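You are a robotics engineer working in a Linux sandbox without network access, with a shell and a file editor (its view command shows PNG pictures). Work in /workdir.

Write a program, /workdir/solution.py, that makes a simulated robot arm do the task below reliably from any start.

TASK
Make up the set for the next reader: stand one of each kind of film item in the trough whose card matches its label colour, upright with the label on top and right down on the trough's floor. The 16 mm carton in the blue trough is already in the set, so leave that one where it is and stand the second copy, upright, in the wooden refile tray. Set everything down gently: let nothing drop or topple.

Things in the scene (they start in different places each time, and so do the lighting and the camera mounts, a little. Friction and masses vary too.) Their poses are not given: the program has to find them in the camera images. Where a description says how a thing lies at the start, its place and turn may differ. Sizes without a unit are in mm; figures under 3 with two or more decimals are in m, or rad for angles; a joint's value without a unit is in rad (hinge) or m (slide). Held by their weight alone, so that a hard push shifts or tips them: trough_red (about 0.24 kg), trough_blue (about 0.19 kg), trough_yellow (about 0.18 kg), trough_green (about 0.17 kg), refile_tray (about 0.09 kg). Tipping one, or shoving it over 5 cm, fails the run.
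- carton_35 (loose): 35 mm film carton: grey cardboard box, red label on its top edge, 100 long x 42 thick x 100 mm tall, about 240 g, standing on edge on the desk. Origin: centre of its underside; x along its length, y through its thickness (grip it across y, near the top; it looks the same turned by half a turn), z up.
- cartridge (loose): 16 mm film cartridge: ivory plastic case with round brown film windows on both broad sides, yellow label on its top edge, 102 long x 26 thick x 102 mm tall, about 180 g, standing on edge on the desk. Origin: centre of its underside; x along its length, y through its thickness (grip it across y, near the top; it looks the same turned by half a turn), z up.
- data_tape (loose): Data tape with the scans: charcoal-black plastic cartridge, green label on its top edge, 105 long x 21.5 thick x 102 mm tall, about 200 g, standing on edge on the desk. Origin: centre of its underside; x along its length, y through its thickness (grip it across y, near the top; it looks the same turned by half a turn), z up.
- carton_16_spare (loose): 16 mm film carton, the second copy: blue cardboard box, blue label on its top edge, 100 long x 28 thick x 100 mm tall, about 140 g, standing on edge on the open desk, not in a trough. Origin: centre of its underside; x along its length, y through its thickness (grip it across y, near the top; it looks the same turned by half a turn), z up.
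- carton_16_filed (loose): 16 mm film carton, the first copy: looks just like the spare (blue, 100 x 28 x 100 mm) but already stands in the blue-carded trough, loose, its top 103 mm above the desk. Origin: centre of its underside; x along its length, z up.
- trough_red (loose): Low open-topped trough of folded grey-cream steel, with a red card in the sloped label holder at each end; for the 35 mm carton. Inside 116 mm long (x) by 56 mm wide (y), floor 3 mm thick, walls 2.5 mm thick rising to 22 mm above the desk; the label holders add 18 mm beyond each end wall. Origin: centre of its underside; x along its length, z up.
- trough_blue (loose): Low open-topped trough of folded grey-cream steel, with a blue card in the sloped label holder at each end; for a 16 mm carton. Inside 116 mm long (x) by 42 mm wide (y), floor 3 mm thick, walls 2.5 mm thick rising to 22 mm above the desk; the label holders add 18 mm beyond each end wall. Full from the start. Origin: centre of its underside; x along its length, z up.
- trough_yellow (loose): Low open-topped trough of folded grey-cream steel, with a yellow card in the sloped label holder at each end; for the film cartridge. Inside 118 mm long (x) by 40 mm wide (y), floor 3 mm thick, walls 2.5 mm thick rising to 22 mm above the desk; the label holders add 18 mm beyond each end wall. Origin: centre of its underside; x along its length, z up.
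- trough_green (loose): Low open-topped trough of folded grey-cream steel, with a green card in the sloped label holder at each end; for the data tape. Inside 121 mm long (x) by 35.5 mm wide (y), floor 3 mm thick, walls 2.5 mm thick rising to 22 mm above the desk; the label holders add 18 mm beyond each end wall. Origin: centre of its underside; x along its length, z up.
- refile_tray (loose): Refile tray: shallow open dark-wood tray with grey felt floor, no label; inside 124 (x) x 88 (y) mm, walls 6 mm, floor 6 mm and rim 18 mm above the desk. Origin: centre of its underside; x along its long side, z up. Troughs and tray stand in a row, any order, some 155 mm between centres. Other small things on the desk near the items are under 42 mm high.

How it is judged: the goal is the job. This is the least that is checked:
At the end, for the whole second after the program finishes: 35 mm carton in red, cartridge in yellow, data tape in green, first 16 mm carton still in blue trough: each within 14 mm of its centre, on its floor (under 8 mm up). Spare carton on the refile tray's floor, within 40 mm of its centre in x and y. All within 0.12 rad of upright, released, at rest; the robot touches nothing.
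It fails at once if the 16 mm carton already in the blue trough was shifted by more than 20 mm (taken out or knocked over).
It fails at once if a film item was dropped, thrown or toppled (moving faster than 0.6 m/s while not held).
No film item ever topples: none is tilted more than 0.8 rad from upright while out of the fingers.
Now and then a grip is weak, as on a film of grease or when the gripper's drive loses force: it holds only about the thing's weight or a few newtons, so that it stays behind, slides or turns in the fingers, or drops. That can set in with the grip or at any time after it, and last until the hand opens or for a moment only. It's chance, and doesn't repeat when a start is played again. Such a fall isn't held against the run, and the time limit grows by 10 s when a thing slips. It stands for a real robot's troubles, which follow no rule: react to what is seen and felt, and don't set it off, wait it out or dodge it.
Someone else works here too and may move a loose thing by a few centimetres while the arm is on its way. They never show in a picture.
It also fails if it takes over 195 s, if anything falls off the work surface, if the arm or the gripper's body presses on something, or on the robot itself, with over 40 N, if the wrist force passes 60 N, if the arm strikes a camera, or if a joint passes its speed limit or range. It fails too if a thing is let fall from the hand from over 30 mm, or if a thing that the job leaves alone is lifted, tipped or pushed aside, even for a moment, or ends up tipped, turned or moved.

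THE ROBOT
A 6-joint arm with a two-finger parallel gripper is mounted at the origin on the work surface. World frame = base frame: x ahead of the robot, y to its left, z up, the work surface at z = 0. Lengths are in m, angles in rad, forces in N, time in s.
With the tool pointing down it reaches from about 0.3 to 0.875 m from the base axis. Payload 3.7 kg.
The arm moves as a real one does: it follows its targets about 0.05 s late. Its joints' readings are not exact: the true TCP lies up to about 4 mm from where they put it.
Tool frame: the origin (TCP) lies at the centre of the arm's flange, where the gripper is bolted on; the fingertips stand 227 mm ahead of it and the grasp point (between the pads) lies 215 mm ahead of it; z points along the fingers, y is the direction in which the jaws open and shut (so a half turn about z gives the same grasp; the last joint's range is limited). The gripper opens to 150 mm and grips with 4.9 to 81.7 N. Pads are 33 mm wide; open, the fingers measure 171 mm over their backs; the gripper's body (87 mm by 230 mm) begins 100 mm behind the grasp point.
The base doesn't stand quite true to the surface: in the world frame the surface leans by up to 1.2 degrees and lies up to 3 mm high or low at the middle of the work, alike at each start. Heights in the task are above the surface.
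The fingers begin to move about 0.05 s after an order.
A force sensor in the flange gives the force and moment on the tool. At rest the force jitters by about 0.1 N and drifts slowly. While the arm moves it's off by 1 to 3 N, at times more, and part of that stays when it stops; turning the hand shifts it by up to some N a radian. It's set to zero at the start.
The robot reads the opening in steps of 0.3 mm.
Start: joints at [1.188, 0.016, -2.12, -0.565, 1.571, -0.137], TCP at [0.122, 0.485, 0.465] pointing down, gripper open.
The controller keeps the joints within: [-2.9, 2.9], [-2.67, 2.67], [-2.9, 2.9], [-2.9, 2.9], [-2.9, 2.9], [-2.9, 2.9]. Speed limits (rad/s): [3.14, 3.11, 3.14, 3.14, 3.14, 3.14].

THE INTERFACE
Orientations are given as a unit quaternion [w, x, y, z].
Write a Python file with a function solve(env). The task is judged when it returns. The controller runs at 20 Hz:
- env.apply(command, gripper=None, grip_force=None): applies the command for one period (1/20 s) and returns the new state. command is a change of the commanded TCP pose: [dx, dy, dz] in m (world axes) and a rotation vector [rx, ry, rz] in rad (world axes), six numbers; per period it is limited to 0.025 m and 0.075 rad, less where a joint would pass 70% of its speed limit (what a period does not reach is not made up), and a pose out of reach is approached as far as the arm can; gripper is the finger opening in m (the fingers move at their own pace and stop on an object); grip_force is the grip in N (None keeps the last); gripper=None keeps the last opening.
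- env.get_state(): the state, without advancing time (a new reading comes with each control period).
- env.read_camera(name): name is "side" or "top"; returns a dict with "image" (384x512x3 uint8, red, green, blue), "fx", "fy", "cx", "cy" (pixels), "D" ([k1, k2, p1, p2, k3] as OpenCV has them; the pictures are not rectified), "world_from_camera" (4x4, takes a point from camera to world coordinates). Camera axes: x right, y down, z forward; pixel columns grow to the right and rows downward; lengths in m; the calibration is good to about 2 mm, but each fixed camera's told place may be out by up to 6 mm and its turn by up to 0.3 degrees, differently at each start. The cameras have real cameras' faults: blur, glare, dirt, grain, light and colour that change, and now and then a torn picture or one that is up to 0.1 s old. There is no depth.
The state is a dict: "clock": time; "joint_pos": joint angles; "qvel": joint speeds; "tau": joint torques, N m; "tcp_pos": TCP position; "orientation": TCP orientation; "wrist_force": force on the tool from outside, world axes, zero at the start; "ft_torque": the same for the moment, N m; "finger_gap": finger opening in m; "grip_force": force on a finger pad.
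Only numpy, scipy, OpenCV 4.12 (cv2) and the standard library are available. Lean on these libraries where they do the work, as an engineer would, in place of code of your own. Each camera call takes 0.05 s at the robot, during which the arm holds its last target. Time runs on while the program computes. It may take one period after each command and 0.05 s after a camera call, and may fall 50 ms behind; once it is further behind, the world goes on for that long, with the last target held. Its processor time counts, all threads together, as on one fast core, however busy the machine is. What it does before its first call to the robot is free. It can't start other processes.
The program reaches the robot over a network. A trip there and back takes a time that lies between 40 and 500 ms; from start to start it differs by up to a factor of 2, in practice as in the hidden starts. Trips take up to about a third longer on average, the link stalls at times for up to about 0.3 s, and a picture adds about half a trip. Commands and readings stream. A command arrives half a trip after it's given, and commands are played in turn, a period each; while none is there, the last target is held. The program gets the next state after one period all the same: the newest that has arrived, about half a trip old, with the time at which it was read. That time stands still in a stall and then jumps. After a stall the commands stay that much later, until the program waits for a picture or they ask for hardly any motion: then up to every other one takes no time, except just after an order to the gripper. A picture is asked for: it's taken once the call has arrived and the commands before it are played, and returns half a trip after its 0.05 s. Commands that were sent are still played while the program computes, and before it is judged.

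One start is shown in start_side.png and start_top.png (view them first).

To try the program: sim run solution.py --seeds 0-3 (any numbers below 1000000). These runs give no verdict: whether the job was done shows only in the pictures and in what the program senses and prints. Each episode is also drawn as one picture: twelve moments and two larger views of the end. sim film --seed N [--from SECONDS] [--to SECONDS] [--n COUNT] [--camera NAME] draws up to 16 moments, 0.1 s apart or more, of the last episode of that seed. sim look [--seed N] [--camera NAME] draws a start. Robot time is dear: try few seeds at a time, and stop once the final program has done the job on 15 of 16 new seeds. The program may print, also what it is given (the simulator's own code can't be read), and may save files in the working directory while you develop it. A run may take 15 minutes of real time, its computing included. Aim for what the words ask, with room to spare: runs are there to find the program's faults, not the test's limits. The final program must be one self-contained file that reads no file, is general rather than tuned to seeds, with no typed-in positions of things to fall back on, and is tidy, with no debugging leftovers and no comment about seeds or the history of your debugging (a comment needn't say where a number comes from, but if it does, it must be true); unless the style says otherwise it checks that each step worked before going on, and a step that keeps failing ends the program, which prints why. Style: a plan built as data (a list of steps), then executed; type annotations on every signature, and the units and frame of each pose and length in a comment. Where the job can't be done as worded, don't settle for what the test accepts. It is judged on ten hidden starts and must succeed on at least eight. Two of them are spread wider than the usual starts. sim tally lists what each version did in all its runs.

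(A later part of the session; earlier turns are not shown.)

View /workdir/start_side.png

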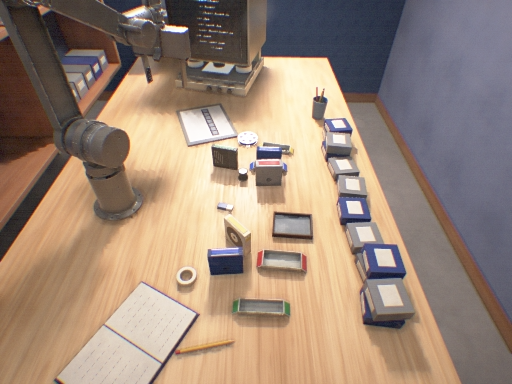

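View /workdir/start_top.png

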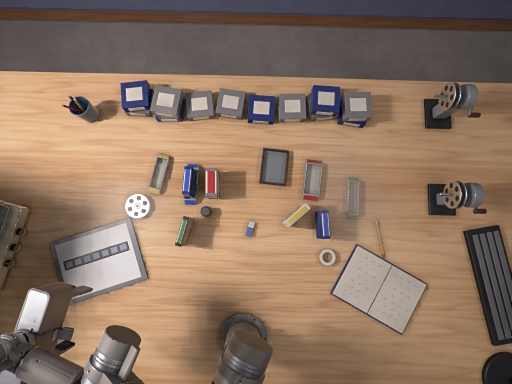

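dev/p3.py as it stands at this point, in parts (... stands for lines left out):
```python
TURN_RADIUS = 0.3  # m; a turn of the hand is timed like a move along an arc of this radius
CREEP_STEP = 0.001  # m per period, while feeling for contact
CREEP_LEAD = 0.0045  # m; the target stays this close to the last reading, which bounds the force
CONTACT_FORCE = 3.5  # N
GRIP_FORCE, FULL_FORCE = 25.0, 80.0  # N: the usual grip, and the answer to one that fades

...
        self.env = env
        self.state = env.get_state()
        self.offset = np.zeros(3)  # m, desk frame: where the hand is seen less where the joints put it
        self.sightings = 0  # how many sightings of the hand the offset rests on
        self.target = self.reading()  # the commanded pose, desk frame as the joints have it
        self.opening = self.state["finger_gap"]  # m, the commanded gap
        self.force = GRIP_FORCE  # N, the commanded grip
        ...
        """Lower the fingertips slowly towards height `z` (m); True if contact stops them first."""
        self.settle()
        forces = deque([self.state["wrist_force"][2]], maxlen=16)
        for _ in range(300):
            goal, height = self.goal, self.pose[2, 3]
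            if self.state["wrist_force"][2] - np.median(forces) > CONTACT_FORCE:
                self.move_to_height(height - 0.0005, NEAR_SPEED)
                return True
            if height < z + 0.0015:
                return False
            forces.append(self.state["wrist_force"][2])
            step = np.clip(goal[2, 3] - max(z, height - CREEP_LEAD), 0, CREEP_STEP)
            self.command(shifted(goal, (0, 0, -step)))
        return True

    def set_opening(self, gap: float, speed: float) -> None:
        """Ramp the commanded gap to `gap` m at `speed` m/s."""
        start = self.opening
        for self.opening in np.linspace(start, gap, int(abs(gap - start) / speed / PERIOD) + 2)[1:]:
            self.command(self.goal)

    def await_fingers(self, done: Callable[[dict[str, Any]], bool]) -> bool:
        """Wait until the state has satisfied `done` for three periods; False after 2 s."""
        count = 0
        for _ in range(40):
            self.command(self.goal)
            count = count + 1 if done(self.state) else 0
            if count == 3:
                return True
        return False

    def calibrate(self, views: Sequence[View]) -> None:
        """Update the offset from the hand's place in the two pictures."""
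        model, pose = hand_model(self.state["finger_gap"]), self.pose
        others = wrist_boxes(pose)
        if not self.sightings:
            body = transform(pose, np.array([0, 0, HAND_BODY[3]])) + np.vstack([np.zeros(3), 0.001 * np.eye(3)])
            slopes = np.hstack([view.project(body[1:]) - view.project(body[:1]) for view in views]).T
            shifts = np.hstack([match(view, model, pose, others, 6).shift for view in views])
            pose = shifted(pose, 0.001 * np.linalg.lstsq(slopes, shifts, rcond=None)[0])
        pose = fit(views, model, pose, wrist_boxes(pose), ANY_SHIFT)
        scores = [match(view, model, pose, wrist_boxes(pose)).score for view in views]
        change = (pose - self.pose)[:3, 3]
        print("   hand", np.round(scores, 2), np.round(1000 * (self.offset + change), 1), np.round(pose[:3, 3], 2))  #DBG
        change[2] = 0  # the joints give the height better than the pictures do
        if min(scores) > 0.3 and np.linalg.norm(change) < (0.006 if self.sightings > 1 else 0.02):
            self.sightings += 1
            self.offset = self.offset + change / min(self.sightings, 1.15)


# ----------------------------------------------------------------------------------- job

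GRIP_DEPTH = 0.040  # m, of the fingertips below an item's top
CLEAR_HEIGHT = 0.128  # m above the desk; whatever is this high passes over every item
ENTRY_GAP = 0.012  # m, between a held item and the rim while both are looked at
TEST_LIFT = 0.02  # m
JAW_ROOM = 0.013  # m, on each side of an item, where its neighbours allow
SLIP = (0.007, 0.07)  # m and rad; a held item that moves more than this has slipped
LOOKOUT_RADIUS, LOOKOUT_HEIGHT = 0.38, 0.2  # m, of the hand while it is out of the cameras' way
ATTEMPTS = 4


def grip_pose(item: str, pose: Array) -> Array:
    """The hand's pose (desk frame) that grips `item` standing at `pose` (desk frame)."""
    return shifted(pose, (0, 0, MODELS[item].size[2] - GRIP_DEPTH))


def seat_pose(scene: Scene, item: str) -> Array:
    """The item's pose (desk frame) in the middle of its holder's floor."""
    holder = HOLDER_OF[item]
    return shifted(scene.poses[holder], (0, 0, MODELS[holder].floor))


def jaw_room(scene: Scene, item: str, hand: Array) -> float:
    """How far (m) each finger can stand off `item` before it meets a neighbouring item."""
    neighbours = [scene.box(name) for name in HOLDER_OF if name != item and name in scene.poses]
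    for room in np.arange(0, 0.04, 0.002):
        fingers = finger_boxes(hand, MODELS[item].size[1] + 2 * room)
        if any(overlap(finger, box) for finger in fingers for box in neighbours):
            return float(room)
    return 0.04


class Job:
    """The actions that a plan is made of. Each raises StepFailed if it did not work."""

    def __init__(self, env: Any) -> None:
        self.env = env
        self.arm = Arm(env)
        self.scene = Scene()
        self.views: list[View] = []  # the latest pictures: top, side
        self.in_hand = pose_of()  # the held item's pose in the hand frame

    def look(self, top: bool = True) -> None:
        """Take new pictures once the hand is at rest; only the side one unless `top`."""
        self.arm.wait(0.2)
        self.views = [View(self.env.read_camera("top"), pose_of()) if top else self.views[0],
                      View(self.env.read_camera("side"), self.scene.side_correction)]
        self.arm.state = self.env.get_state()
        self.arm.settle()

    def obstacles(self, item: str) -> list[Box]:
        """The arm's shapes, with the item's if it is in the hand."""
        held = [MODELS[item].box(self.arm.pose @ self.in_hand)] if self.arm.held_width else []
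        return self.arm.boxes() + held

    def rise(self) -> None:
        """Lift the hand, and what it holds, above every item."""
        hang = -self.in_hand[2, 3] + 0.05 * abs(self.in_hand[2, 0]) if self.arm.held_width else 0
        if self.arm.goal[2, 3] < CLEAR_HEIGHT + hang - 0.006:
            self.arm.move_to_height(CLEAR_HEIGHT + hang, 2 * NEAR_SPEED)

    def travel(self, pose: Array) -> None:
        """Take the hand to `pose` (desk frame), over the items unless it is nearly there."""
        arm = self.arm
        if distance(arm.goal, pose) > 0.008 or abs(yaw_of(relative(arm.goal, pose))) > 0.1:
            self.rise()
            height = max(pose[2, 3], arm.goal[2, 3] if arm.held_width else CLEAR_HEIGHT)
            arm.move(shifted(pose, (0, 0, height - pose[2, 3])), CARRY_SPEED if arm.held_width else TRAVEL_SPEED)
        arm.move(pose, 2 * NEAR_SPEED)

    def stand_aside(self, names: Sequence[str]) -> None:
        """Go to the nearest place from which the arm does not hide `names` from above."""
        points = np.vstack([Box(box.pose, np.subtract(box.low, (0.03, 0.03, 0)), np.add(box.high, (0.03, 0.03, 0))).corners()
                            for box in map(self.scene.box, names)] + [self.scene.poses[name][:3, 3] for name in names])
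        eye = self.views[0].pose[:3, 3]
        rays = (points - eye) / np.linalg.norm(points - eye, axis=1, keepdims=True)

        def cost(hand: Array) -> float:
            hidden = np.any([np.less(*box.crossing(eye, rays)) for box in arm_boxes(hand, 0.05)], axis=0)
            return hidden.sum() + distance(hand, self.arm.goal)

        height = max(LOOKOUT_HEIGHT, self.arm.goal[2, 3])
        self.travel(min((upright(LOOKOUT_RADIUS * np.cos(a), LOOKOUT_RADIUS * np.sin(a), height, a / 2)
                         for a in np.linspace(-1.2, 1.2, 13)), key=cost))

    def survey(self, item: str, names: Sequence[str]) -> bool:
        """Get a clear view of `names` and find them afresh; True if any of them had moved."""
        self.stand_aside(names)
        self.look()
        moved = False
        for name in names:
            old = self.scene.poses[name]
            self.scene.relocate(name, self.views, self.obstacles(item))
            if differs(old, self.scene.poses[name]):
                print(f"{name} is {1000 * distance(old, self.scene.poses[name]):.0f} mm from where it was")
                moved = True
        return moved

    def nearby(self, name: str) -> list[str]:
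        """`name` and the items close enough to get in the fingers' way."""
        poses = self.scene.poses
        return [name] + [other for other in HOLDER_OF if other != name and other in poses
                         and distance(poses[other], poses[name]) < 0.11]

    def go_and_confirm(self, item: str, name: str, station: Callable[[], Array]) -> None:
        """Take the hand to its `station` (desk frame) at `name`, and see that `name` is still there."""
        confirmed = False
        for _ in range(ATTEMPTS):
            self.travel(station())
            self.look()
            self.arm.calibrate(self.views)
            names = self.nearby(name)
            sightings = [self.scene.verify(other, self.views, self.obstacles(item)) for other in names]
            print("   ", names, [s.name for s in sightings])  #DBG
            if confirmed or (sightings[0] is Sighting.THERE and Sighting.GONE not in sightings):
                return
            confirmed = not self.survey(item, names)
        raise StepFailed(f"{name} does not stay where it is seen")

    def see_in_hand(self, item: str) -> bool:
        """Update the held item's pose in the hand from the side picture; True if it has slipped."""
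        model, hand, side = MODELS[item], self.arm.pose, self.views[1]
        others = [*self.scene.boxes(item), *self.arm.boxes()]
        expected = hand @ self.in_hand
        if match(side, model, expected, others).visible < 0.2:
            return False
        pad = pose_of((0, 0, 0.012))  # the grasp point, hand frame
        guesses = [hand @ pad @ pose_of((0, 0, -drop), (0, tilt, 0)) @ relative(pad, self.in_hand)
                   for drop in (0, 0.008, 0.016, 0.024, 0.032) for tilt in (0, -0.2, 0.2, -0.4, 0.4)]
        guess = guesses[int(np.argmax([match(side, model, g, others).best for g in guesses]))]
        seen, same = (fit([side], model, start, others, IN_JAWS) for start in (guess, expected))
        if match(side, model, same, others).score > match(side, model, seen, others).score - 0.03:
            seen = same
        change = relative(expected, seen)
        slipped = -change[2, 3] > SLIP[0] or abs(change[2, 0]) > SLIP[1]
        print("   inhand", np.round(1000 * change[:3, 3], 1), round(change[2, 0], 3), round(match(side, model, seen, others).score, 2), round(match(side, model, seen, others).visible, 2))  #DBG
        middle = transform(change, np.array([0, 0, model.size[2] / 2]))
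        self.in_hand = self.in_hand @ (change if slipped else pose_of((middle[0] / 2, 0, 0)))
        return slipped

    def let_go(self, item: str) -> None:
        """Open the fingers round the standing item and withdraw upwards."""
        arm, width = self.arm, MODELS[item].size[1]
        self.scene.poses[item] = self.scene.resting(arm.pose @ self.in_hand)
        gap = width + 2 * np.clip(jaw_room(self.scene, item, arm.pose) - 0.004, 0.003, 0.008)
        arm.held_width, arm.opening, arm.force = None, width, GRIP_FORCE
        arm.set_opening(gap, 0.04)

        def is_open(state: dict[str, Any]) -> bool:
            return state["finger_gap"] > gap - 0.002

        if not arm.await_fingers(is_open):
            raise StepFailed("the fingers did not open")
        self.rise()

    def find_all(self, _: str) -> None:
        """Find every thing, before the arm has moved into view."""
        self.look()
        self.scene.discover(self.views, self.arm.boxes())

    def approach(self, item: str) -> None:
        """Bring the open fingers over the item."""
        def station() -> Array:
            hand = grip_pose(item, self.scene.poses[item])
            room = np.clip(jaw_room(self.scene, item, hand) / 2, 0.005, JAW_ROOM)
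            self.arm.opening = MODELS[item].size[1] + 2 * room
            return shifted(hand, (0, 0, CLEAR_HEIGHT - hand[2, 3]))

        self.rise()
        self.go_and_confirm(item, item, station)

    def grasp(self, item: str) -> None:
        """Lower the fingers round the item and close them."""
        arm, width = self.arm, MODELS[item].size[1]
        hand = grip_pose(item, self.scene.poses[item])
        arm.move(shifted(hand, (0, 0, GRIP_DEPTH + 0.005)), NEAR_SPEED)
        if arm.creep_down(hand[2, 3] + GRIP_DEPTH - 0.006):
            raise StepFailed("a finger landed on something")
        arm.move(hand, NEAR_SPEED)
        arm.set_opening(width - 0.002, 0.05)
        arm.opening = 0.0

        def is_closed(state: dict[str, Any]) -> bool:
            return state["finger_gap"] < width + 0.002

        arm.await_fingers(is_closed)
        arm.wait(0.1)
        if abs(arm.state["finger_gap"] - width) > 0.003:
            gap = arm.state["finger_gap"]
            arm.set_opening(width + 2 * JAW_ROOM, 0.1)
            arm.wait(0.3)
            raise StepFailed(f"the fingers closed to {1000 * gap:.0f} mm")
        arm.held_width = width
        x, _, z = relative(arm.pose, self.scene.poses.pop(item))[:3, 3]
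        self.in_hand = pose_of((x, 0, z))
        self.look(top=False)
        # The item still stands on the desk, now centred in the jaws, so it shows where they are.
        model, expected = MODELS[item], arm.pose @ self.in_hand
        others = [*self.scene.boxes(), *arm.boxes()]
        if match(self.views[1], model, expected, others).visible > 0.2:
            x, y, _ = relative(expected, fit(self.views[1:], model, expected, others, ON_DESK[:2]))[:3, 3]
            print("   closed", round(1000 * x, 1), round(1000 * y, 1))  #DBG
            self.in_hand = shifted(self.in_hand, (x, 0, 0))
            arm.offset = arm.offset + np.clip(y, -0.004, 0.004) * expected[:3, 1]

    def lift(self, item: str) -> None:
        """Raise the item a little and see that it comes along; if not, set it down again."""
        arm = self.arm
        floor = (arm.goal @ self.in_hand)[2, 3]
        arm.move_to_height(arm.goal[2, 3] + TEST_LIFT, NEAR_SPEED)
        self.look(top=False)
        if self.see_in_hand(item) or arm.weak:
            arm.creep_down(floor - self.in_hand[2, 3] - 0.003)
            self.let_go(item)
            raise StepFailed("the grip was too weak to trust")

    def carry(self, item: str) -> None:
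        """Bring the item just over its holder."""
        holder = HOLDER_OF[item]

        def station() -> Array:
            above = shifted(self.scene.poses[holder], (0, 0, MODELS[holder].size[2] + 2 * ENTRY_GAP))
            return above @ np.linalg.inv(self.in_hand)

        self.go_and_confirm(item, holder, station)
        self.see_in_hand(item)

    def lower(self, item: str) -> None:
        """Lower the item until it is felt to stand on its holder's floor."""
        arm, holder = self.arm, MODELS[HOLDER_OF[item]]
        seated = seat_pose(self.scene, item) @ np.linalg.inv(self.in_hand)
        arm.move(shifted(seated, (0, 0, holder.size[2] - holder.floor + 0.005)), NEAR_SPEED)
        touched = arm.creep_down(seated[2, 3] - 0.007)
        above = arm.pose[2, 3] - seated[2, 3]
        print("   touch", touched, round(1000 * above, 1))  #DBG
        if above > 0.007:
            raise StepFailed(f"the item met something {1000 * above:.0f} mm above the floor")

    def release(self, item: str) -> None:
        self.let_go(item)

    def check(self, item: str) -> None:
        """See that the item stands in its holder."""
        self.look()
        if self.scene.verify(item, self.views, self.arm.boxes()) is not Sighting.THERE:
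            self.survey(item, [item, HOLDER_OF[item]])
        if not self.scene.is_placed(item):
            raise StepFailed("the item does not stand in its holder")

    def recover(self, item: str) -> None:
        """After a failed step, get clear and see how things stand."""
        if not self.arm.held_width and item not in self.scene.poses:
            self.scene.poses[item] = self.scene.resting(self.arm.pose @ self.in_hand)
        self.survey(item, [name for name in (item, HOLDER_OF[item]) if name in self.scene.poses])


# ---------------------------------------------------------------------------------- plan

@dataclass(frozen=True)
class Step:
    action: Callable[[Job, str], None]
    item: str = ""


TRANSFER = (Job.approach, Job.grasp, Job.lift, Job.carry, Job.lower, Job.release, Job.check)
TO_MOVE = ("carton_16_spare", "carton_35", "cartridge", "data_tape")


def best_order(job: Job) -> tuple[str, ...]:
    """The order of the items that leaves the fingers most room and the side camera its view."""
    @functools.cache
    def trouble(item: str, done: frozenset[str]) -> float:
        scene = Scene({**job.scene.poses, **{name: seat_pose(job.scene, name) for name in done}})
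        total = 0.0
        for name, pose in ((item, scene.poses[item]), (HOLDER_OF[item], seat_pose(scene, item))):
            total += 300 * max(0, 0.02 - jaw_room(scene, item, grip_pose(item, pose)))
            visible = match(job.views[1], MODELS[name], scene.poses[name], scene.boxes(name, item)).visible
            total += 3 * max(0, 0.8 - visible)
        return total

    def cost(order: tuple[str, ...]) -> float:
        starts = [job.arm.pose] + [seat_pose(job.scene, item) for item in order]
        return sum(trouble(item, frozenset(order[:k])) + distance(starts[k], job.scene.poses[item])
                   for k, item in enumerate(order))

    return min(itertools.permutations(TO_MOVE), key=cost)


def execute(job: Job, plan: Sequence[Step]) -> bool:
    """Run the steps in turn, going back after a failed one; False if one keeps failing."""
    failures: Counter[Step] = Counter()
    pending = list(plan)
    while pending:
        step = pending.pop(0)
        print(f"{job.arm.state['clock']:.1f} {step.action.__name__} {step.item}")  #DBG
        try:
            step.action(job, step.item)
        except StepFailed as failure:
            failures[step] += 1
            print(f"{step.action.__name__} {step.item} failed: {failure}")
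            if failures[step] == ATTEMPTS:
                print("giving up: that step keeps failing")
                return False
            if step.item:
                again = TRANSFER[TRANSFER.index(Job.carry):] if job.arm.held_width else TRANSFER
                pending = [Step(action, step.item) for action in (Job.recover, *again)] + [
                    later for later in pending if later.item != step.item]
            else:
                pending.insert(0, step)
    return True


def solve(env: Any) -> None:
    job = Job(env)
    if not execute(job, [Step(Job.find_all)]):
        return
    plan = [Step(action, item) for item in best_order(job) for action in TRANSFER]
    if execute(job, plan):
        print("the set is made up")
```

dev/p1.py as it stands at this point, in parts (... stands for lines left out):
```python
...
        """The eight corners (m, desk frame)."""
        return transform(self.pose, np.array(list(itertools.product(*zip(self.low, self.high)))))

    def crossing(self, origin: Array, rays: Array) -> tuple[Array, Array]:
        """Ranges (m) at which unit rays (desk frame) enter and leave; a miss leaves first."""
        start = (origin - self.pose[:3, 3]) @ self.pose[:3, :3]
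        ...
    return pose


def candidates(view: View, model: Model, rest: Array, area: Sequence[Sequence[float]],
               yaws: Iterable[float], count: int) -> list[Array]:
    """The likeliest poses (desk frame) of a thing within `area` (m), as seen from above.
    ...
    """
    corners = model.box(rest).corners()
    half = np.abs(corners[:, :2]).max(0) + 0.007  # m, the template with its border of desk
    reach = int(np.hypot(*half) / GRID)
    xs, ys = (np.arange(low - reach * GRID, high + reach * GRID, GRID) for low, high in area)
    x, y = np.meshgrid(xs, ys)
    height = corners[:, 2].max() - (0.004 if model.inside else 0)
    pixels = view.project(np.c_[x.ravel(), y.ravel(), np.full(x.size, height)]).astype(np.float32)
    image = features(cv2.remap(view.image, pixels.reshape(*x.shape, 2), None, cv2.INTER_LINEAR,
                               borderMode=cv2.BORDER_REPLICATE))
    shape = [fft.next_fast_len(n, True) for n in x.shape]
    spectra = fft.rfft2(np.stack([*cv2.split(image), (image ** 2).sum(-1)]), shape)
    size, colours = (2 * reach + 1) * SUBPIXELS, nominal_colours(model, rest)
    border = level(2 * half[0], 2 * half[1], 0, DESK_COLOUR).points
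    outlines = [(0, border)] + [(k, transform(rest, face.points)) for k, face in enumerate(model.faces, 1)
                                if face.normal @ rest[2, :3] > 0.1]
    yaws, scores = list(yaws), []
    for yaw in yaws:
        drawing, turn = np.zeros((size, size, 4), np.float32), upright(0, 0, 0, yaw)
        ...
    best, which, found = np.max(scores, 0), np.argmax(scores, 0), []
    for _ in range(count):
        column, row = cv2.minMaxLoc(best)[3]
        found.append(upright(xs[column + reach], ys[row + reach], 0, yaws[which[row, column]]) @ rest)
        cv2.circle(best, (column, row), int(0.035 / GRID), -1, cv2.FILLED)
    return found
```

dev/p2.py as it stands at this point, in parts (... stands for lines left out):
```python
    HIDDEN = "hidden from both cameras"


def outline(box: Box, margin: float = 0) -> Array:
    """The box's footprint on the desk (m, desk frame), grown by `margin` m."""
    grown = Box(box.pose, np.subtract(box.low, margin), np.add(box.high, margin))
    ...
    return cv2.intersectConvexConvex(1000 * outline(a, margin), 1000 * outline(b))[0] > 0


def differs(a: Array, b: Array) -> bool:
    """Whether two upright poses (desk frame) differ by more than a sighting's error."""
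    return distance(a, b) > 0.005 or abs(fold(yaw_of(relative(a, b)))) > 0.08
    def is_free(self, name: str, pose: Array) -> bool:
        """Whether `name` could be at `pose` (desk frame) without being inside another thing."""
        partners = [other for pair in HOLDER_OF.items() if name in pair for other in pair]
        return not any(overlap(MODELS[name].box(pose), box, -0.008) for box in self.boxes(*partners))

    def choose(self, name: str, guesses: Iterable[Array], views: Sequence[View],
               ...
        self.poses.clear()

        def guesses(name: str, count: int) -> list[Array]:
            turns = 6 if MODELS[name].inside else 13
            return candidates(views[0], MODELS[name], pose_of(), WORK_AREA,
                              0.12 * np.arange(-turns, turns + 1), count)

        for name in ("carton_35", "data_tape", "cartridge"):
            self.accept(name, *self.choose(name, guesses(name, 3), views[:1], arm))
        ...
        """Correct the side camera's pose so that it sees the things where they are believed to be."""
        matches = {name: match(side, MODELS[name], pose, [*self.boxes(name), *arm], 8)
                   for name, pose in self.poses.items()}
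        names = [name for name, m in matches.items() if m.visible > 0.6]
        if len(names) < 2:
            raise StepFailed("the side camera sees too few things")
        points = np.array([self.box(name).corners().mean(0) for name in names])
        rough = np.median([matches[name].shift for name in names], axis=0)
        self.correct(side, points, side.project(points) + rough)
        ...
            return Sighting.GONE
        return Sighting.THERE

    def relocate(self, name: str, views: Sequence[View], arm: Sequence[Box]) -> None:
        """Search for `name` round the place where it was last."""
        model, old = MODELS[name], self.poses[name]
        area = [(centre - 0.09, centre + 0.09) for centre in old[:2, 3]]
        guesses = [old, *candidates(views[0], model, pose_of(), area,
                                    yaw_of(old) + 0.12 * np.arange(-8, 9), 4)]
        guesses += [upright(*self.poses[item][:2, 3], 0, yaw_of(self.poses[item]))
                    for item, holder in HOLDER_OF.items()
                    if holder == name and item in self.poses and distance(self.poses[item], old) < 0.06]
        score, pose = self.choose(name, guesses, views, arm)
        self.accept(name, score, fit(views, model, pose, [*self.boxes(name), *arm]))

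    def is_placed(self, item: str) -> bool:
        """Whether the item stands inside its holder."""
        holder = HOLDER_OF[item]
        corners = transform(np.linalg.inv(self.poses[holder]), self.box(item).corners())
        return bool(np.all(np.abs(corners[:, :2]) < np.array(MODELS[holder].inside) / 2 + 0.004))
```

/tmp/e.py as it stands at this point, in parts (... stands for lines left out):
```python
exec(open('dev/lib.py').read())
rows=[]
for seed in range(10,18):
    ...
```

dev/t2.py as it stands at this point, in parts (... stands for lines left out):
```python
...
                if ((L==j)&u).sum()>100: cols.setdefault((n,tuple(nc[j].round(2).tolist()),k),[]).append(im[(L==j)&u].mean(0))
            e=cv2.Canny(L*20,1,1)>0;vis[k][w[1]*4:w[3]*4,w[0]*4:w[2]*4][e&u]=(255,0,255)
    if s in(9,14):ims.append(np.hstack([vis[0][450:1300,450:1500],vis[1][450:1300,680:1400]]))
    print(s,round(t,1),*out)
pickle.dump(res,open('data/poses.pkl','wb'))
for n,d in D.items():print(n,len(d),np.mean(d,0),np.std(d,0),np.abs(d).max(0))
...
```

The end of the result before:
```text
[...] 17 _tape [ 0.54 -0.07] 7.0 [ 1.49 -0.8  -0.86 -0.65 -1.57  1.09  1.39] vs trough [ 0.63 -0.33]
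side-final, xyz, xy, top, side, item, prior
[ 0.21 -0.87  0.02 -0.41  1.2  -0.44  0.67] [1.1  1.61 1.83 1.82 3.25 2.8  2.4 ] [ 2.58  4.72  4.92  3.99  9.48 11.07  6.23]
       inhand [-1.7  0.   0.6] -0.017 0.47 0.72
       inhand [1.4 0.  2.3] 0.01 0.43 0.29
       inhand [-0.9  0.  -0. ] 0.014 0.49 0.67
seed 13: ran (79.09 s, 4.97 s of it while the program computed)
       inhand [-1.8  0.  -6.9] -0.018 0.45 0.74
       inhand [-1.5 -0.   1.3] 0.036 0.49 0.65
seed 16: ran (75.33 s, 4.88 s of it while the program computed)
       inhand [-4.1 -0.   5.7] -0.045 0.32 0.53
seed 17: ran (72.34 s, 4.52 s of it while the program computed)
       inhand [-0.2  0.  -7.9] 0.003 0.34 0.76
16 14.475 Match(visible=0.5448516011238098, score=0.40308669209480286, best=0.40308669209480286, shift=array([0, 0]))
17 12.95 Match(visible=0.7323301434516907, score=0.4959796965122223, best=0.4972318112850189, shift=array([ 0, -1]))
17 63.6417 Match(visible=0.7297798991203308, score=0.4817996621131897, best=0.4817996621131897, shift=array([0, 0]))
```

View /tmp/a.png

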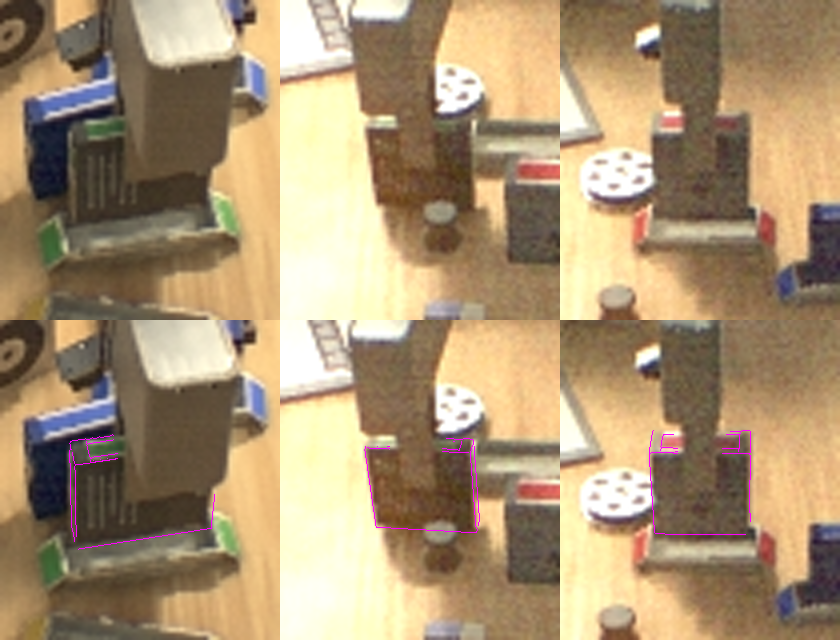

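```bash
cd /workdir; cat > /tmp/t.py <<'E'
import pickle,cv2,numpy as np
N=0;bad=[]
for seed in range(1,18):
    log,pics=pickle.load(open(f'data/r{seed}.pkl','rb'))
    for cam in('top','side'):
        I=[p[1]['image'] for p in pics if p[0]==cam];G=[cv2.Sobel(cv2.GaussianBlur(np.log(i.mean(-1)+20).astype(np.float32),(0,0),1),-1,1,0) for i in I];M=np.median(G,0)
        for k,g in enumerate(G):
            N+=1;sh=[]
            for r in range(0,384,24):
                s=cv2.matchTemplate(g[r:r+24],M[r:r+24,20:-20],cv2.TM_CCOEFF_NORMED)[0];sh.append(int(s.argmax())-20)
            if sum(np.array(sh)!=0)>0: print(seed,cam,k,sh);bad.append(I[k])
print(N,len(bad))
E
python3 /tmp/t.py | tail -40
```

```text
14 top 12 [0, 0, 0, 0, 0, -1, 0, 0, 0, 0, 0, 0, 0, 0, 0, 0]
14 top 13 [0, 0, 0, 0, 0, -1, 0, 0, 0, 0, 0, 0, 0, 0, 0, 0]
15 top 0 [0, 0, 0, 0, 0, 0, 0, 0, 0, 0, 0, 0, 0, 0, 0, 1]
15 top 1 [0, 0, 0, 0, 0, 0, 0, 0, 0, 0, 0, 0, 0, 0, -5, 1]
15 top 2 [0, 0, 0, 0, 0, 0, 0, 0, 0, 0, 0, 0, 0, 0, 0, 1]
15 top 3 [0, 0, 0, 0, 0, 0, 0, 0, 0, 0, 0, 0, 0, 0, 0, 1]
15 top 4 [0, 0, 0, 0, 0, 0, 0, 0, 0, 0, 0, 0, 0, 0, -1, 1]
15 top 5 [0, 0, 0, 0, 0, 0, 0, 0, 0, 0, 0, 0, 0, 0, -1, 1]
15 top 6 [0, 0, 0, 0, 0, 0, 0, 0, 0, 0, 0, 0, 0, 0, -2, 1]
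15 top 7 [0, 0, 0, 0, 0, 0, 0, 0, 0, 0, 0, 0, 0, 1, 0, 1]
15 top 8 [0, 0, 0, 0, 0, 0, 0, 0, 0, 0, 0, 0, 0, 0, 0, 1]
15 top 10 [0, 0, 0, 0, 0, 0, 0, 0, 0, 0, 0, 0, 0, 0, 20, 1]
15 top 12 [0, 0, 0, 0, 0, 0, 0, 0, 0, 0, 0, 0, 0, 0, 1, 0]
15 top 13 [0, 0, 0, 0, 0, 0, 0, 0, 0, 0, 0, 0, 0, 1, 16, 0]
16 top 2 [0, 0, 0, 0, 0, 0, 0, 0, 0, 0, 0, 0, 0, 0, 19, 1]
16 top 3 [0, 0, 0, 0, 0, 0, 0, 0, 0, 0, 0, 0, 0, 0, 19, 0]
16 top 7 [0, 0, 0, 0, 0, 0, 0, 0, 0, 0, 0, 0, 0, 0, 0, -1]
16 top 9 [0, 0, 0, 0, 0, 0, 0, 0, 0, 0, 0, 0, 0, 0, 1, 0]
16 top 10 [0, 0, 0, 0, 0, 0, 0, 0, 0, 0, 0, 0, 0, 0, -1, 0]
16 top 11 [0, 0, 0, 0, 0, 0, 0, 0, 0, 0, 0, 0, 0, 0, -1, 0]
16 top 12 [0, 0, 0, 0, 0, 0, 0, 0, 0, 0, 0, 0, 0, 0, 0, 8]
16 top 13 [0, 0, 0, 0, 0, 0, 0, 0, 0, 0, 0, 0, 0, 0, 1, 0]
16 top 14 [0, 0, 0, 0, 0, 0, 0, 0, 0, 0, 0, 0, 0, 0, 0, -13]
16 top 15 [0, 0, 0, 0, 0, 0, 0, 0, 0, 0, 0, 0, 0, 0, 0, -2]
16 top 16 [0, 0, 0, 0, 0, 0, 0, 0, 0, 0, 0, 0, 0, 0, 0, -2]
16 top 17 [0, 0, 0, 0, 0, 0, 0, 0, 0, 0, 0, 0, 0, 0, 1, 0]
17 top 0 [0, 0, 0, 0, 0, 0, 0, 0, 0, 0, 0, 0, 0, 0, 0, 1]
17 top 1 [0, 0, 0, 0, 0, 0, 0, 0, 0, 0, 0, 0, 0, 0, -1, 0]
17 top 2 [0, 0, 0, 0, 0, 0, 0, 0, 0, 0, 0, 0, 0, 0, -2, 1]
17 top 3 [0, 0, 0, 0, 0, 0, 0, 0, 0, 0, 0, 0, 0, 0, -1, 0]
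17 top 4 [0, 0, 0, 0, 0, 0, 0, 0, 0, 0, 0, 0, 0, 0, 6, 1]
17 top 5 [0, 0, 0, 0, 0, 0, 0, 0, 0, 0, 0, 0, 0, 0, -1, 1]
17 top 6 [0, 0, 0, 0, 0, 0, 0, 0, 0, 0, 0, 0, 0, 0, 1, 1]
17 top 7 [0, 0, 0, 0, 0, 0, 0, 0, 0, 0, 0, 0, 0, 0, 0, 1]
17 top 8 [0, 0, 0, 0, 0, 0, 0, 0, 0, 0, 0, 0, 0, 0, 0, 1]
17 top 9 [0, 0, 0, 0, 0, 0, 0, 0, 0, 0, 0, 0, 0, 0, 0, 1]
17 top 10 [0, 0, 0, 0, 0, 0, 0, 0, 0, 0, 0, 0, 0, 0, 7, 0]
17 top 11 [0, 0, 0, 0, 0, 0, 0, 0, 0, 0, 0, 0, 0, 0, 7, 1]
17 top 12 [0, 0, 0, 0, 0, 0, 0, 0, 0, 0, 0, 0, 0, 0, 0, 1]
766 123
```

```bash
cd /workdir; sed -i 's/if sum(np.array(sh)!=0)>0:/if sum(np.array(sh[:13 if cam=="top" else 16])!=0)>1:/' /tmp/t.py; python3 /tmp/t.py | tail -40
```

```text
766 0
```

```bash
cd /workdir; python3 - <<'E'
s=open('dev/p3.py').read()
head=s[:s.index('    def calibrate(')]
head=head.replace('''        self.sightings = 0  # how many sightings of the hand the offset rests on
''','''        self.calibrated = False  # whether the offset rests on a sighting yet
''')
head=head.replace("CONTACT_FORCE = 3.5  # N","CONTACT_FORCE, LIGHT_CONTACT_FORCE = 3.5, 2.2  # N; a weak grip slides before it passes on much")
head=head.replace('''        for _ in range(300):
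            goal, height = self.goal, self.pose[2, 3]
            if self.state["wrist_force"][2] - np.median(forces) > CONTACT_FORCE:''','''        for _ in range(300):
            goal, height = self.goal, self.pose[2, 3]
            limit = LIGHT_CONTACT_FORCE if self.weak else CONTACT_FORCE
            if self.state["wrist_force"][2] - np.median(forces) > limit:''')
head=head.replace('''            self.command(shifted(goal, (0, 0, -step)))
        return True
''','''            self.command(shifted(goal, (0, 0, -step)))
        raise StepFailed("the hand stopped short without feeling contact")
''')
a=head.index('    def set_opening(')
head=head[:a]+'''    def set_opening(self, gap: float, speed: float) -> None:
        """Ramp the commanded gap to `gap` m at `speed` m/s."""
        for step in np.linspace(self.opening, gap, int(abs(gap - self.opening) / speed / PERIOD) + 2)[1:]:
            self.opening = float(step)
            self.command(self.goal)

    def await_gap(self, gap: float) -> bool:
        """Wait until the fingers have stayed about `gap` m apart for a moment; False after 2 s."""
        count = 0
        for _ in range(40):
            self.command(self.goal)
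            count = count + 1 if abs(self.state["finger_gap"] - gap) < 0.002 else 0
            if count == 4:
                return True
        return False

    def calibrate(self, views: Sequence[View]) -> None:
        """Update the offset, which varies across the desk, from the hand's place in the pictures."""
        model, believed = hand_model(self.state["finger_gap"]), self.pose
        wrist = wrist_boxes(believed)
        lid = transform(believed, np.array([[0, 0, HAND_BODY[3]]]))
        slopes = np.hstack([view.project(lid + 0.001 * np.eye(3)[:2]) - view.project(lid)
                            for view in views]).T / 0.001  # pixels per m along desk x and y
        pixels = np.hstack([match(view, model, believed, wrist, 6).shift for view in views])
        starts = (believed, shifted(believed, (*np.linalg.lstsq(slopes, pixels, rcond=None)[0], 0)))
        fits = [fit(views, model, start, wrist_boxes(start), ANY_SHIFT[:2]) for start in starts]
        scores = [agreement(views, model, pose, wrist_boxes(pose)) for pose in fits]
        level_fit = fits[int(np.argmax(scores))]
        free_fit = fit(views, model, level_fit, wrist_boxes(level_fit), ANY_SHIFT)
        x, y, z = ((level_fit + free_fit) / 2 - believed)[:3, 3]
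        print("   hand", np.round(scores, 2), np.round(1000 * (self.offset + (x, y, z)), 1), np.round(believed[:3, 3], 2))  #DBG
        if max(scores) > 0.3 and abs(z) < 0.005:  # the joints know the height, so it tests the fit
            self.offset = self.offset + (0.8 if self.calibrated else 1) * np.array([x, y, 0])
            self.calibrated = True
'''
tail='''

# ----------------------------------------------------------------------------------- job

GRIP_DEPTH = 0.040  # m, of the fingertips below an item's top
CLEAR_HEIGHT = 0.128  # m above the desk; whatever is this high passes over every item
AIM_GAP = 0.024  # m, between a held item and the rim while both are looked at
AIM_SHIFTS = (0, 0, 0.004, -0.004)  # m along the holder's y, tried in turn after meeting the rim
TEST_LIFT = 0.020  # m
JAW_ROOM = 0.013  # m, on each side of an item, where its neighbours allow
SLIP_DROP, SLIP_TILT = 0.007, 0.07  # m and rad; a held item that moves more has slipped
LOOKOUT_RADIUS, LOOKOUT_HEIGHT = 0.38, 0.2  # m, from the base axis and above the desk
ATTEMPTS = 4


def grip_pose(item: str, pose: Array) -> Array:
    """The hand's pose (desk frame) that grips `item` standing at `pose` (desk frame)."""
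    return shifted(pose, (0, 0, MODELS[item].size[2] - GRIP_DEPTH))


def seat_pose(scene: Scene, item: str) -> Array:
    """The item's pose (desk frame) in the middle of its holder's floor."""
    holder = HOLDER_OF[item]
    return shifted(scene.poses[holder], (0, 0, MODELS[holder].floor))


def jaw_room(scene: Scene, item: str, hand: Array) -> float:
    """How far (m) the fingers of `hand` (desk frame) can stand off `item` and miss other items."""
    neighbours = [scene.box(name) for name in HOLDER_OF if name != item and name in scene.poses]
    for room in np.arange(0, 0.04, 0.002):
        fingers = finger_boxes(hand, MODELS[item].size[1] + 2 * room)
        if any(overlap(finger, box) for finger in fingers for box in neighbours):
            break
    return float(room)


class Job:
    """The actions that a plan is made of. Each raises StepFailed if it did not work."""

    def __init__(self, env: Any) -> None:
        self.env = env
        self.arm = Arm(env)
        self.scene = Scene()  # a held item is not in it
        self.views: list[View] = []  # the latest pictures: top, side
        self.in_hand = pose_of()  # the held item's pose in the hand frame
        self.rim_contacts: Counter[str] = Counter()

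    # Looking

    def picture(self, camera: str, correction: Array, frames: int) -> View:
        """The mean of some frames from a camera; `correction` is a pose as View takes it."""
        readings = [self.env.read_camera(camera) for _ in range(frames)]
        return View({**readings[0], "image": np.mean([r["image"] for r in readings], axis=0)}, correction)

    def look(self, top: bool = True, frames: int = 1) -> None:
        """Take new pictures once the hand is at rest; only the side one unless `top`."""
        self.arm.wait(0.2)
        self.views = [self.picture("top", pose_of(), frames) if top else self.views[0],
                      self.picture("side", self.scene.side_correction, frames)]
        self.arm.state = self.env.get_state()
        self.arm.settle()

    def obstacles(self, item: str) -> list[Box]:
        """The arm's shapes, with the item's if it is in the hand."""
        held = [MODELS[item].box(self.arm.pose @ self.in_hand)] if self.arm.held_width else []
        return self.arm.boxes() + held

    def survey(self, item: str, names: Sequence[str]) -> bool:
        """Get a clear view of `names` and find them afresh; True if any of them had moved."""
        self.stand_aside(names)
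        self.look()
        moved = False
        for name in names:
            old = self.scene.poses[name]
            self.scene.relocate(name, self.views, self.obstacles(item))
            if differs(old, self.scene.poses[name]):
                print(f"{name} is {1000 * distance(old, self.scene.poses[name]):.0f} mm from where it was")
                moved = True
        return moved

    def see_in_hand(self, item: str) -> bool:
        """Update the held item's pose in the hand from the side picture; True if it has slipped."""
        model, hand, side = MODELS[item], self.arm.pose, self.views[1]
        others = [*self.scene.boxes(), *self.arm.boxes()]
        expected = hand @ self.in_hand
        unmoved = match(side, model, expected, others)
        if unmoved.visible < 0.2:
            return False
        pad = pose_of((0, 0, 0.012))  # the grasp point, hand frame
        guesses = [hand @ pad @ pose_of((0, 0, -drop), (0, tilt, 0)) @ relative(pad, self.in_hand)
                   for drop in np.arange(0, GRIP_DEPTH, 0.006) for tilt in np.arange(-3, 4) * 0.15]
        guess = guesses[int(np.argmax([match(side, model, g, others).best for g in guesses]))]
        seen = fit([side], model, guess, others, IN_JAWS)
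        change = relative(expected, seen)
        print("   inhand", np.round(1000 * change[:3, 3], 1), round(change[2, 0], 3), round(match(side, model, seen, others).best, 2), round(unmoved.best, 2))  #DBG
        slipped = ((-change[2, 3] > SLIP_DROP or abs(change[2, 0]) > SLIP_TILT)
                   and match(side, model, seen, others).best > unmoved.best + 0.04)
        if slipped:
            print(f"{item} has slipped in the fingers")
            self.in_hand = self.in_hand @ change
        return slipped

    # Moving

    def rise(self) -> None:
        """Lift the hand, and what it holds, above every item."""
        hang = -self.in_hand[2, 3] + 0.05 * abs(self.in_hand[2, 0]) if self.arm.held_width else 0  # m
        if self.arm.goal[2, 3] < CLEAR_HEIGHT + hang - 0.006:
            self.arm.move_to_height(CLEAR_HEIGHT + hang, 2 * NEAR_SPEED)

    def pass_over(self, pose: Array) -> None:
        """Take the hand, clear of the items, to a place at or straight above `pose` (desk frame)."""
        arm = self.arm
        self.rise()
        height = max(pose[2, 3], arm.goal[2, 3] if arm.held_width else CLEAR_HEIGHT)
        arm.move(shifted(pose, (0, 0, height - pose[2, 3])), CARRY_SPEED if arm.held_width else TRAVEL_SPEED)

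    def stand_aside(self, names: Sequence[str]) -> None:
        """Go to the nearest place from which the arm does not hide `names` from above."""
        boxes = [self.scene.box(name).grown(margin) for name in names for margin in (-0.008, 0.03)]
        eye = self.views[0].pose[:3, 3]
        rays = np.vstack([box.corners() for box in boxes]) - eye
        rays /= np.linalg.norm(rays, axis=1, keepdims=True)

        def cost(hand: Array) -> float:
            """Corners hidden by the arm with the hand at `hand` (desk frame), plus the way (m)."""
            hidden = [np.less(*box.crossing(eye, rays)) for box in arm_boxes(hand, 0.05)]
            return np.any(hidden, axis=0).sum() + distance(hand, self.arm.goal)

        height = max(LOOKOUT_HEIGHT, self.arm.goal[2, 3])
        self.pass_over(min((upright(LOOKOUT_RADIUS * np.cos(a), LOOKOUT_RADIUS * np.sin(a), height, a / 2)
                            for a in np.linspace(-1.2, 1.2, 13)), key=cost))

    def go_and_confirm(self, item: str, name: str, station: Callable[[str], Array]) -> None:
        """Take the hand to `station(item)` (desk frame) and see that `name` is still under it."""
        poses, confirmed = self.scene.poses, False
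        for _ in range(ATTEMPTS):
            self.pass_over(station(item))
            if self.arm.weak:  # the item may now hang lower
                self.look(top=False)
                self.see_in_hand(item)
            self.arm.move(station(item), 2 * NEAR_SPEED)
            self.look()
            self.arm.calibrate(self.views)
            names = [name] + [other for other in HOLDER_OF if other != name and other in poses
                              and distance(poses[other], poses[name]) < 0.11]
            sightings = [self.scene.verify(other, self.views, self.obstacles(item)) for other in names]
            print("   ", names, [s.name for s in sightings])  #DBG
            if confirmed or (sightings[0] is Sighting.THERE and Sighting.GONE not in sightings):
                return
            confirmed = not self.survey(item, names)
        raise StepFailed(f"{name} does not stay where it is seen")

    def over_item(self, item: str) -> Array:
        """The hand's pose (desk frame) from which it descends on the item."""
        pose = self.scene.poses[item]
        return shifted(pose, (0, 0, CLEAR_HEIGHT - pose[2, 3]))

    def over_holder(self, item: str, gap: float = AIM_GAP) -> Array:
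        """The hand's pose (desk frame) that holds the item upright, `gap` m above its holder's rim."""
        holder = HOLDER_OF[item]
        aside = AIM_SHIFTS[self.rim_contacts[item] % len(AIM_SHIFTS)]
        above = self.scene.poses[holder] @ pose_of((0, aside, MODELS[holder].size[2] + gap))
        return above @ np.linalg.inv(self.in_hand)

    # The steps

    def find_all(self, _: str) -> None:
        """Find every thing, before the arm has moved into view."""
        self.look(frames=2)
        self.scene.discover(self.views, self.arm.boxes())

    def approach(self, item: str) -> None:
        """Bring the open fingers over the item."""
        self.rise()
        self.arm.opening = MODELS[item].size[1] + 2 * JAW_ROOM
        self.go_and_confirm(item, item, self.over_item)

    def grasp(self, item: str) -> None:
        """Lower the fingers round the item and close them."""
        arm, width = self.arm, MODELS[item].size[1]
        hand = grip_pose(item, self.scene.poses[item])
        open_gap = width + 2 * float(np.clip(jaw_room(self.scene, item, hand) / 2, 0.005, JAW_ROOM))
        arm.opening = open_gap
        arm.move(shifted(hand, (0, 0, GRIP_DEPTH + 0.005)), NEAR_SPEED)
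        if arm.creep_down(hand[2, 3] + GRIP_DEPTH - 0.006):
            raise StepFailed("a finger landed on something")
        arm.move(hand, NEAR_SPEED)
        arm.set_opening(width - 0.002, 0.05)
        arm.opening = 0.0
        if not arm.await_gap(width):
            closed_gap = arm.state["finger_gap"]
            arm.set_opening(open_gap, 0.1)
            arm.await_gap(open_gap)
            raise StepFailed(f"the fingers closed to {1000 * closed_gap:.0f} mm")
        arm.held_width = width
        x, _, z = relative(arm.pose, self.scene.poses.pop(item))[:3, 3]
        self.in_hand = pose_of((x, 0, z))

    def lift(self, item: str) -> None:
        """Raise the item a little and see that it comes along; if not, set it down again."""
        arm, model, height = self.arm, MODELS[item], self.arm.goal[2, 3]
        # The item still stands, centred in the jaws, so the picture shows just where they are.
        self.look(top=False)
        expected, others = arm.pose @ self.in_hand, [*self.scene.boxes(), *arm.boxes()]
        if match(self.views[1], model, expected, others).visible > 0.2:
            seen = fit(self.views[1:], model, expected, others, ON_DESK[:2])
            x, y, _ = np.clip(relative(expected, seen)[:3, 3], -0.004, 0.004)
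            print("   closed", round(1000 * x, 1), round(1000 * y, 1))  #DBG
            self.in_hand = shifted(self.in_hand, (x, 0, 0))
            arm.offset = arm.offset + y * expected[:3, 1]
        arm.move_to_height(height + TEST_LIFT, NEAR_SPEED)
        self.look(top=False)
        if self.see_in_hand(item) or arm.weak:
            arm.creep_down(height - 0.003)
            self.release(item)
            raise StepFailed("the grip was too weak to trust")

    def carry(self, item: str) -> None:
        """Bring the item just over its holder."""
        self.go_and_confirm(item, HOLDER_OF[item], self.over_holder)
        self.see_in_hand(item)

    def lower(self, item: str) -> None:
        """Lower the item until it stands on its holder's floor."""
        arm, holder = self.arm, MODELS[HOLDER_OF[item]]
        depth = holder.size[2] - holder.floor  # m, from the rim to the floor
        seated = self.over_holder(item, -depth)[2, 3]  # m, the fingertips' height at the end
        unslipped = grip_pose(item, seat_pose(self.scene, item))[2, 3]
        arm.move(self.over_holder(item, 0.005), NEAR_SPEED)
        touched = arm.creep_down(min(seated, unslipped) - 0.006)
        above = arm.pose[2, 3] - seated
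        print("   touch", touched, round(1000 * above, 1))  #DBG
        if touched and above > 0.5 * depth:
            self.rim_contacts[item] += 1
            raise StepFailed(f"the item met something {1000 * above:.0f} mm above the floor")
        if not touched:  # only right if the item has slid up in the fingers instead
            self.look(top=False)
            seat, others = seat_pose(self.scene, item), [*self.scene.boxes(), *arm.boxes()]
            scores = [match(self.views[1], MODELS[item], shifted(seat, (0, 0, z)), others).best
                      for z in (0, depth)]
            if scores[1] > scores[0] + 0.04:
                self.in_hand = relative(arm.pose, shifted(seat, (0, 0, depth)))
                self.rim_contacts[item] += 1
                raise StepFailed("the item stayed on the rim")

    def release(self, item: str) -> None:
        """Open the fingers round the standing item and withdraw upwards."""
        arm, width = self.arm, MODELS[item].size[1]
        self.scene.poses[item] = self.scene.resting(arm.pose @ self.in_hand)
        gap = width + 2 * float(np.clip(jaw_room(self.scene, item, arm.pose) - 0.004, 0.003, 0.008))
        arm.held_width, arm.opening, arm.force = None, width, GRIP_FORCE
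        arm.set_opening(gap, 0.04)
        if not arm.await_gap(gap):
            raise StepFailed("the fingers did not open")
        self.rise()

    def check(self, item: str) -> None:
        """See that the item stands in its holder."""
        self.look()
        if self.scene.verify(item, self.views, self.arm.boxes()) is not Sighting.THERE:
            self.survey(item, [item, HOLDER_OF[item]])
        if not self.scene.is_placed(item):
            raise StepFailed("the item does not stand in its holder")

    def withdraw(self, _: str) -> None:
        """Take the arm out of the way of everything."""
        self.stand_aside(list(self.scene.poses))

    def recover(self, item: str) -> None:
        """After a failed step, get clear and see how things stand."""
        if not self.arm.held_width and item not in self.scene.poses:
            self.scene.poses[item] = self.scene.resting(self.arm.pose @ self.in_hand)
        self.survey(item, [name for name in (item, HOLDER_OF[item]) if name in self.scene.poses])
        if self.arm.held_width:
            self.see_in_hand(item)


# ---------------------------------------------------------------------------------- plan

@dataclass(frozen=True)
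class Step:
    """One action of the job, and the item that it is about, if any."""
    action: Callable[[Job, str], None]
    item: str = ""

    def __str__(self) -> str:
        return f"{self.action.__name__} {self.item}".strip()


PICK = (Job.approach, Job.grasp, Job.lift)
PLACE = (Job.carry, Job.lower, Job.release, Job.check)
TO_MOVE = ("carton_16_spare", "carton_35", "cartridge", "data_tape")


def best_order(job: Job) -> tuple[str, ...]:
    """The order of the items that leaves the fingers most room and the side camera its view."""
    @functools.cache
    def trouble(item: str, done: frozenset[str]) -> float:
        """How awkward it is to move `item` after those `done`, in m of travel worth avoiding it."""
        scene = Scene({**job.scene.poses, **{name: seat_pose(job.scene, name) for name in done}})
        total = 0.0
        for name, pose in ((item, scene.poses[item]), (HOLDER_OF[item], seat_pose(scene, item))):
            total += 300 * max(0, 0.02 - jaw_room(scene, item, grip_pose(item, pose)))
            visible = match(job.views[1], MODELS[name], scene.poses[name], scene.boxes(name, item)).visible
            total += 3 * max(0, 0.8 - visible)
        return total

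    def cost(order: tuple[str, ...]) -> float:
        starts = [job.arm.pose] + [seat_pose(job.scene, item) for item in order]  # desk frame
        return sum(trouble(item, frozenset(order[:k])) + distance(starts[k], job.scene.poses[item])
                   for k, item in enumerate(order))

    return min(itertools.permutations(TO_MOVE), key=cost)


def make_plan(order: Sequence[str]) -> list[Step]:
    """Move each item in turn, then stand clear and check them all once more."""
    return [*(Step(action, item) for item in order for action in PICK + PLACE),
            Step(Job.withdraw), *(Step(Job.check, item) for item in order)]


def repair(job: Job, failed: Step, pending: list[Step]) -> list[Step]:
    """The steps to do after `failed`, given those that were still `pending`."""
    if not failed.item:
        return [failed, *pending]
    actions = (Job.recover, *(PLACE if job.arm.held_width else PICK + PLACE))
    later = pending
    while later and later[0].item == failed.item:
        later = later[1:]
    return [*(Step(action, failed.item) for action in actions), *later]


def execute(job: Job, plan: Sequence[Step]) -> bool:
    """Run the steps in turn, going back after a failed one; False if one keeps failing."""
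    failures: Counter[Step] = Counter()
    pending = list(plan)
    while pending:
        step = pending.pop(0)
        print(f"{job.arm.state['clock']:.1f} {step}")  #DBG
        try:
            step.action(job, step.item)
        except StepFailed as failure:
            failures[step] += 1
            print(f"{step} failed: {failure}")
            if failures[step] == ATTEMPTS:
                print(f"giving up: {step} failed {ATTEMPTS} times")
                return False
            pending = repair(job, step, pending)
    return True


def solve(env: Any) -> None:
    job = Job(env)
    if execute(job, [Step(Job.find_all)]) and execute(job, make_plan(best_order(job))):
        print("the set is made up")
'''
open('dev/p3.py','w').write(head+tail)

s=open('dev/p1.py').read()
s=s.replace('''    def crossing(''','''    def grown(self, margin: float) -> Box:
        """The box, larger by `margin` m on every side."""
        return Box(self.pose, np.subtract(self.low, margin), np.add(self.high, margin))

    def crossing(''')
open('dev/p1.py','w').write(s)

s=open('dev/p2.py').read()
a=s.index('def outline(');b=s.index('def differs')
s=s[:a]+'''def overlap(a: Box, b: Box) -> bool:
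    """Whether two boxes' footprints on the desk overlap."""
    hulls = [cv2.convexHull(1000 * box.corners()[:, :2].astype(np.float32)) for box in (a, b)]  # mm
    return cv2.intersectConvexConvex(*hulls)[0] > 0


'''+s[b:]
s=s.replace("overlap(MODELS[name].box(pose), box, -0.008) for box in self.boxes(*partners))","overlap(MODELS[name].box(pose).grown(-0.008), box) for box in self.boxes(*partners))")
s=s.replace('''            turns = 6 if MODELS[name].inside else 13
            return candidates(views[0], MODELS[name], pose_of(), WORK_AREA,
                              0.12 * np.arange(-turns, turns + 1), count)
''','''            return candidates(views[0], MODELS[name], WORK_AREA, count)
''')
s=s.replace('''        names = [name for name, m in matches.items() if m.visible > 0.6]
        if len(names) < 2:
            raise StepFailed("the side camera sees too few things")
''','''        enough = min(0.6, sorted(m.visible for m in matches.values())[-3])
        names = [name for name, m in matches.items() if m.visible >= enough]
''')
a=s.index('    def relocate');b=s.index('    def is_placed')
s=s[:a]+'''    def relocate(self, name: str, views: Sequence[View], arm: Sequence[Box]) -> None:
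        """Search for `name` round the place where it was last, further out if need be."""
        model, old = MODELS[name], self.poses[name]
        # A holder with its item in it cannot be recognised from above, but the item marks it.
        marks = [shifted(self.poses[item], (0, 0, -self.poses[item][2, 3])) for item in self.poses
                 if HOLDER_OF.get(item) == name and distance(self.poses[item], old) < 0.06]
        for reach in (0.08, 0.25):  # m
            area = [(centre - reach, centre + reach) for centre in old[:2, 3]]
            score, pose = self.choose(name, [old, *marks, *candidates(views[0], model, area, 4)], views, arm)
            if score >= RECOGNISED:
                break
        self.accept(name, score, pose)
        self.poses[name] = fit(views, model, pose, [*self.boxes(name), *arm])

'''+s[b:]
s=s.replace("/ 2 + 0.004))","/ 2 + 0.007))")
open('dev/p2.py','w').write(s)

s=open('dev/p1.py').read()
a=s.index('def candidates(');b=s.index('    reach = int(np.hypot')
s=s[:a]+'''def candidates(view: View, model: Model, area: Sequence[Sequence[float]], count: int) -> list[Array]:
    """The likeliest upright poses (desk frame) of a thing, from its look from above.

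    `area` gives the ranges of x and y to search (m, desk frame).
    """
    half = np.array(model.size[:2]) / 2 + 0.007  # m, the template with its border of desk
'''+s[b:]
s=s.replace("height = corners[:, 2].max() - (0.004 if model.inside else 0)","height = model.size[2] - (0.004 if model.inside else 0)  # m, of the plane that is searched")
s=s.replace("nominal_colours(model, rest)","nominal_colours(model, pose_of())")
s=s.replace('''[(k, transform(rest, face.points)) for k, face in enumerate(model.faces, 1)
                                if face.normal @ rest[2, :3] > 0.1]''','''[(k, face.points) for k, face in enumerate(model.faces, 1)
                                if face.normal[2] > 0.1]''')
s=s.replace("yaws, scores = list(yaws), []","yaws, scores = np.arange(-13, 13) * np.pi / 26, []")
s=s.replace("yaws[which[row, column]]) @ rest)","yaws[which[row, column]]))")
open('dev/p1.py','w').write(s)
E
sed -i '/^for k in sorted(cols)/d; s/print(s,round(t,1),\*out)/print(s,round(t,1),max(round(1000*distance(p,OLD[s][0][n]),1) for n,p in sc.poses.items()),end=" | ")/; s/^D={};/OLD=pickle.load(open("data\/poses.pkl","rb"));D={};/; /^pickle.dump(res/d' dev/t2.py; OMP_NUM_THREADS=1 python3 dev/t2.py
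cat > /tmp/e.py <<'E'
exec(open('dev/lib.py').read())
import io,contextlib
rows=[]
for seed in range(1,18):
    Ls=looks(seed);VF,stF,PF,offF,_,_=Ls[-1];sc=Scene(PF);aF=Arm(FE(stF));aF.offset=offF
    log,_=pickle.load(open(f'data/r{seed}.pkl','rb'))
    for it in TO_MOVE:
        m=MODELS[it];w=m.size[1];k=max(i for i,l in enumerate(Ls) if l[5]==w);V,st,P,off,ih,_=Ls[k]
        rel=next(s for c,g,s in log if s['clock']>st['clock'] and g and g>0.01);hr=Arm(FE(rel)).pose
        ft=fit(VF,m,PF[it],sc.boxes(it)+aF.boxes());true=relative(hr,ft)[1,3];r=[]
        for o,c in((off,True),(np.zeros(3),False)):
            a=Arm(FE(st));a.offset=o;a.calibrated=c;t=time.time()
            with contextlib.redirect_stdout(io.StringIO()) as f:a.calibrate(V)
            r.append(1000*(a.offset@hr[:3,1]-true))
            if a.offset is o or abs(r[-1])>3.5:print(seed,it,c,r[-1],f.getvalue().strip())
        rows.append(r)
print(np.mean(rows,0),np.std(rows,0),np.abs(rows).max(0),time.time()-t)
E
OMP_NUM_THREADS=1 python3 /tmp/e.py
```

```text
0 2.1 0.3 | 1 2.2 0.2 | 2 2.6 0.1 | 3 2.5 0.3 | 4 2.5 0.1 | 5 2.4 0.1 | 6 2.0 0.2 | 7 2.2 0.2 | 8 2.4 0.1 | 9 2.1 2.6 | 10 2.3 0.2 | 11 2.5 0.7 | 12 2.3 0.2 | 13 2.7 0.2 | 14 2.3 0.3 | 15 2.3 0.3 | 16 2.3 0.2 | 17 2.4 0.2 | 18 2.3 0.2 | 19 2.5 0.2 | carton_35 20 [-0.11  0.4  -0.35] [0.64 0.53 0.4 ] [1.56 1.41 1.79]
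data_tape 20 [ 0.12  0.98 -0.59] [0.74 0.52 0.74] [1.63 2.19 2.12]
cartridge 20 [-0.42 -0.32 -0.19] [0.59 0.49 0.47] [2.03 0.94 0.84]
carton_16_spare 20 [ 0.04  0.53 -0.04] [0.75 0.61 0.56] [1.91 2.11 1.72]
carton_16_filed 20 [-0.62 -0.24 -0.12] [0.67 0.59 0.43] [2.1  1.61 1.  ]
refile_tray 19 [ 0.2   0.1  -0.33] [0.54 1.88 0.38] [1.23 3.99 0.99]
trough_red 20 [-0.1  -0.28 -0.33] [0.45 1.22 0.52] [0.84 3.07 2.03]
trough_yellow 18 [-0.06 -0.54  0.12] [0.82 1.2  0.39] [1.97 3.43 0.96]
trough_green 18 [ 0.06 -0.8   0.03] [0.66 1.02 0.68] [1.26 3.34 1.88]
10 data_tape False -3.5718330552921005 hand [0.56 0.56] [-2.6 -7.2  1.4] [0.67 0.12 0.11]
[-0.09 -0.32] [1.64 1.63] [3.47 3.57] 0.13434886932373047
```

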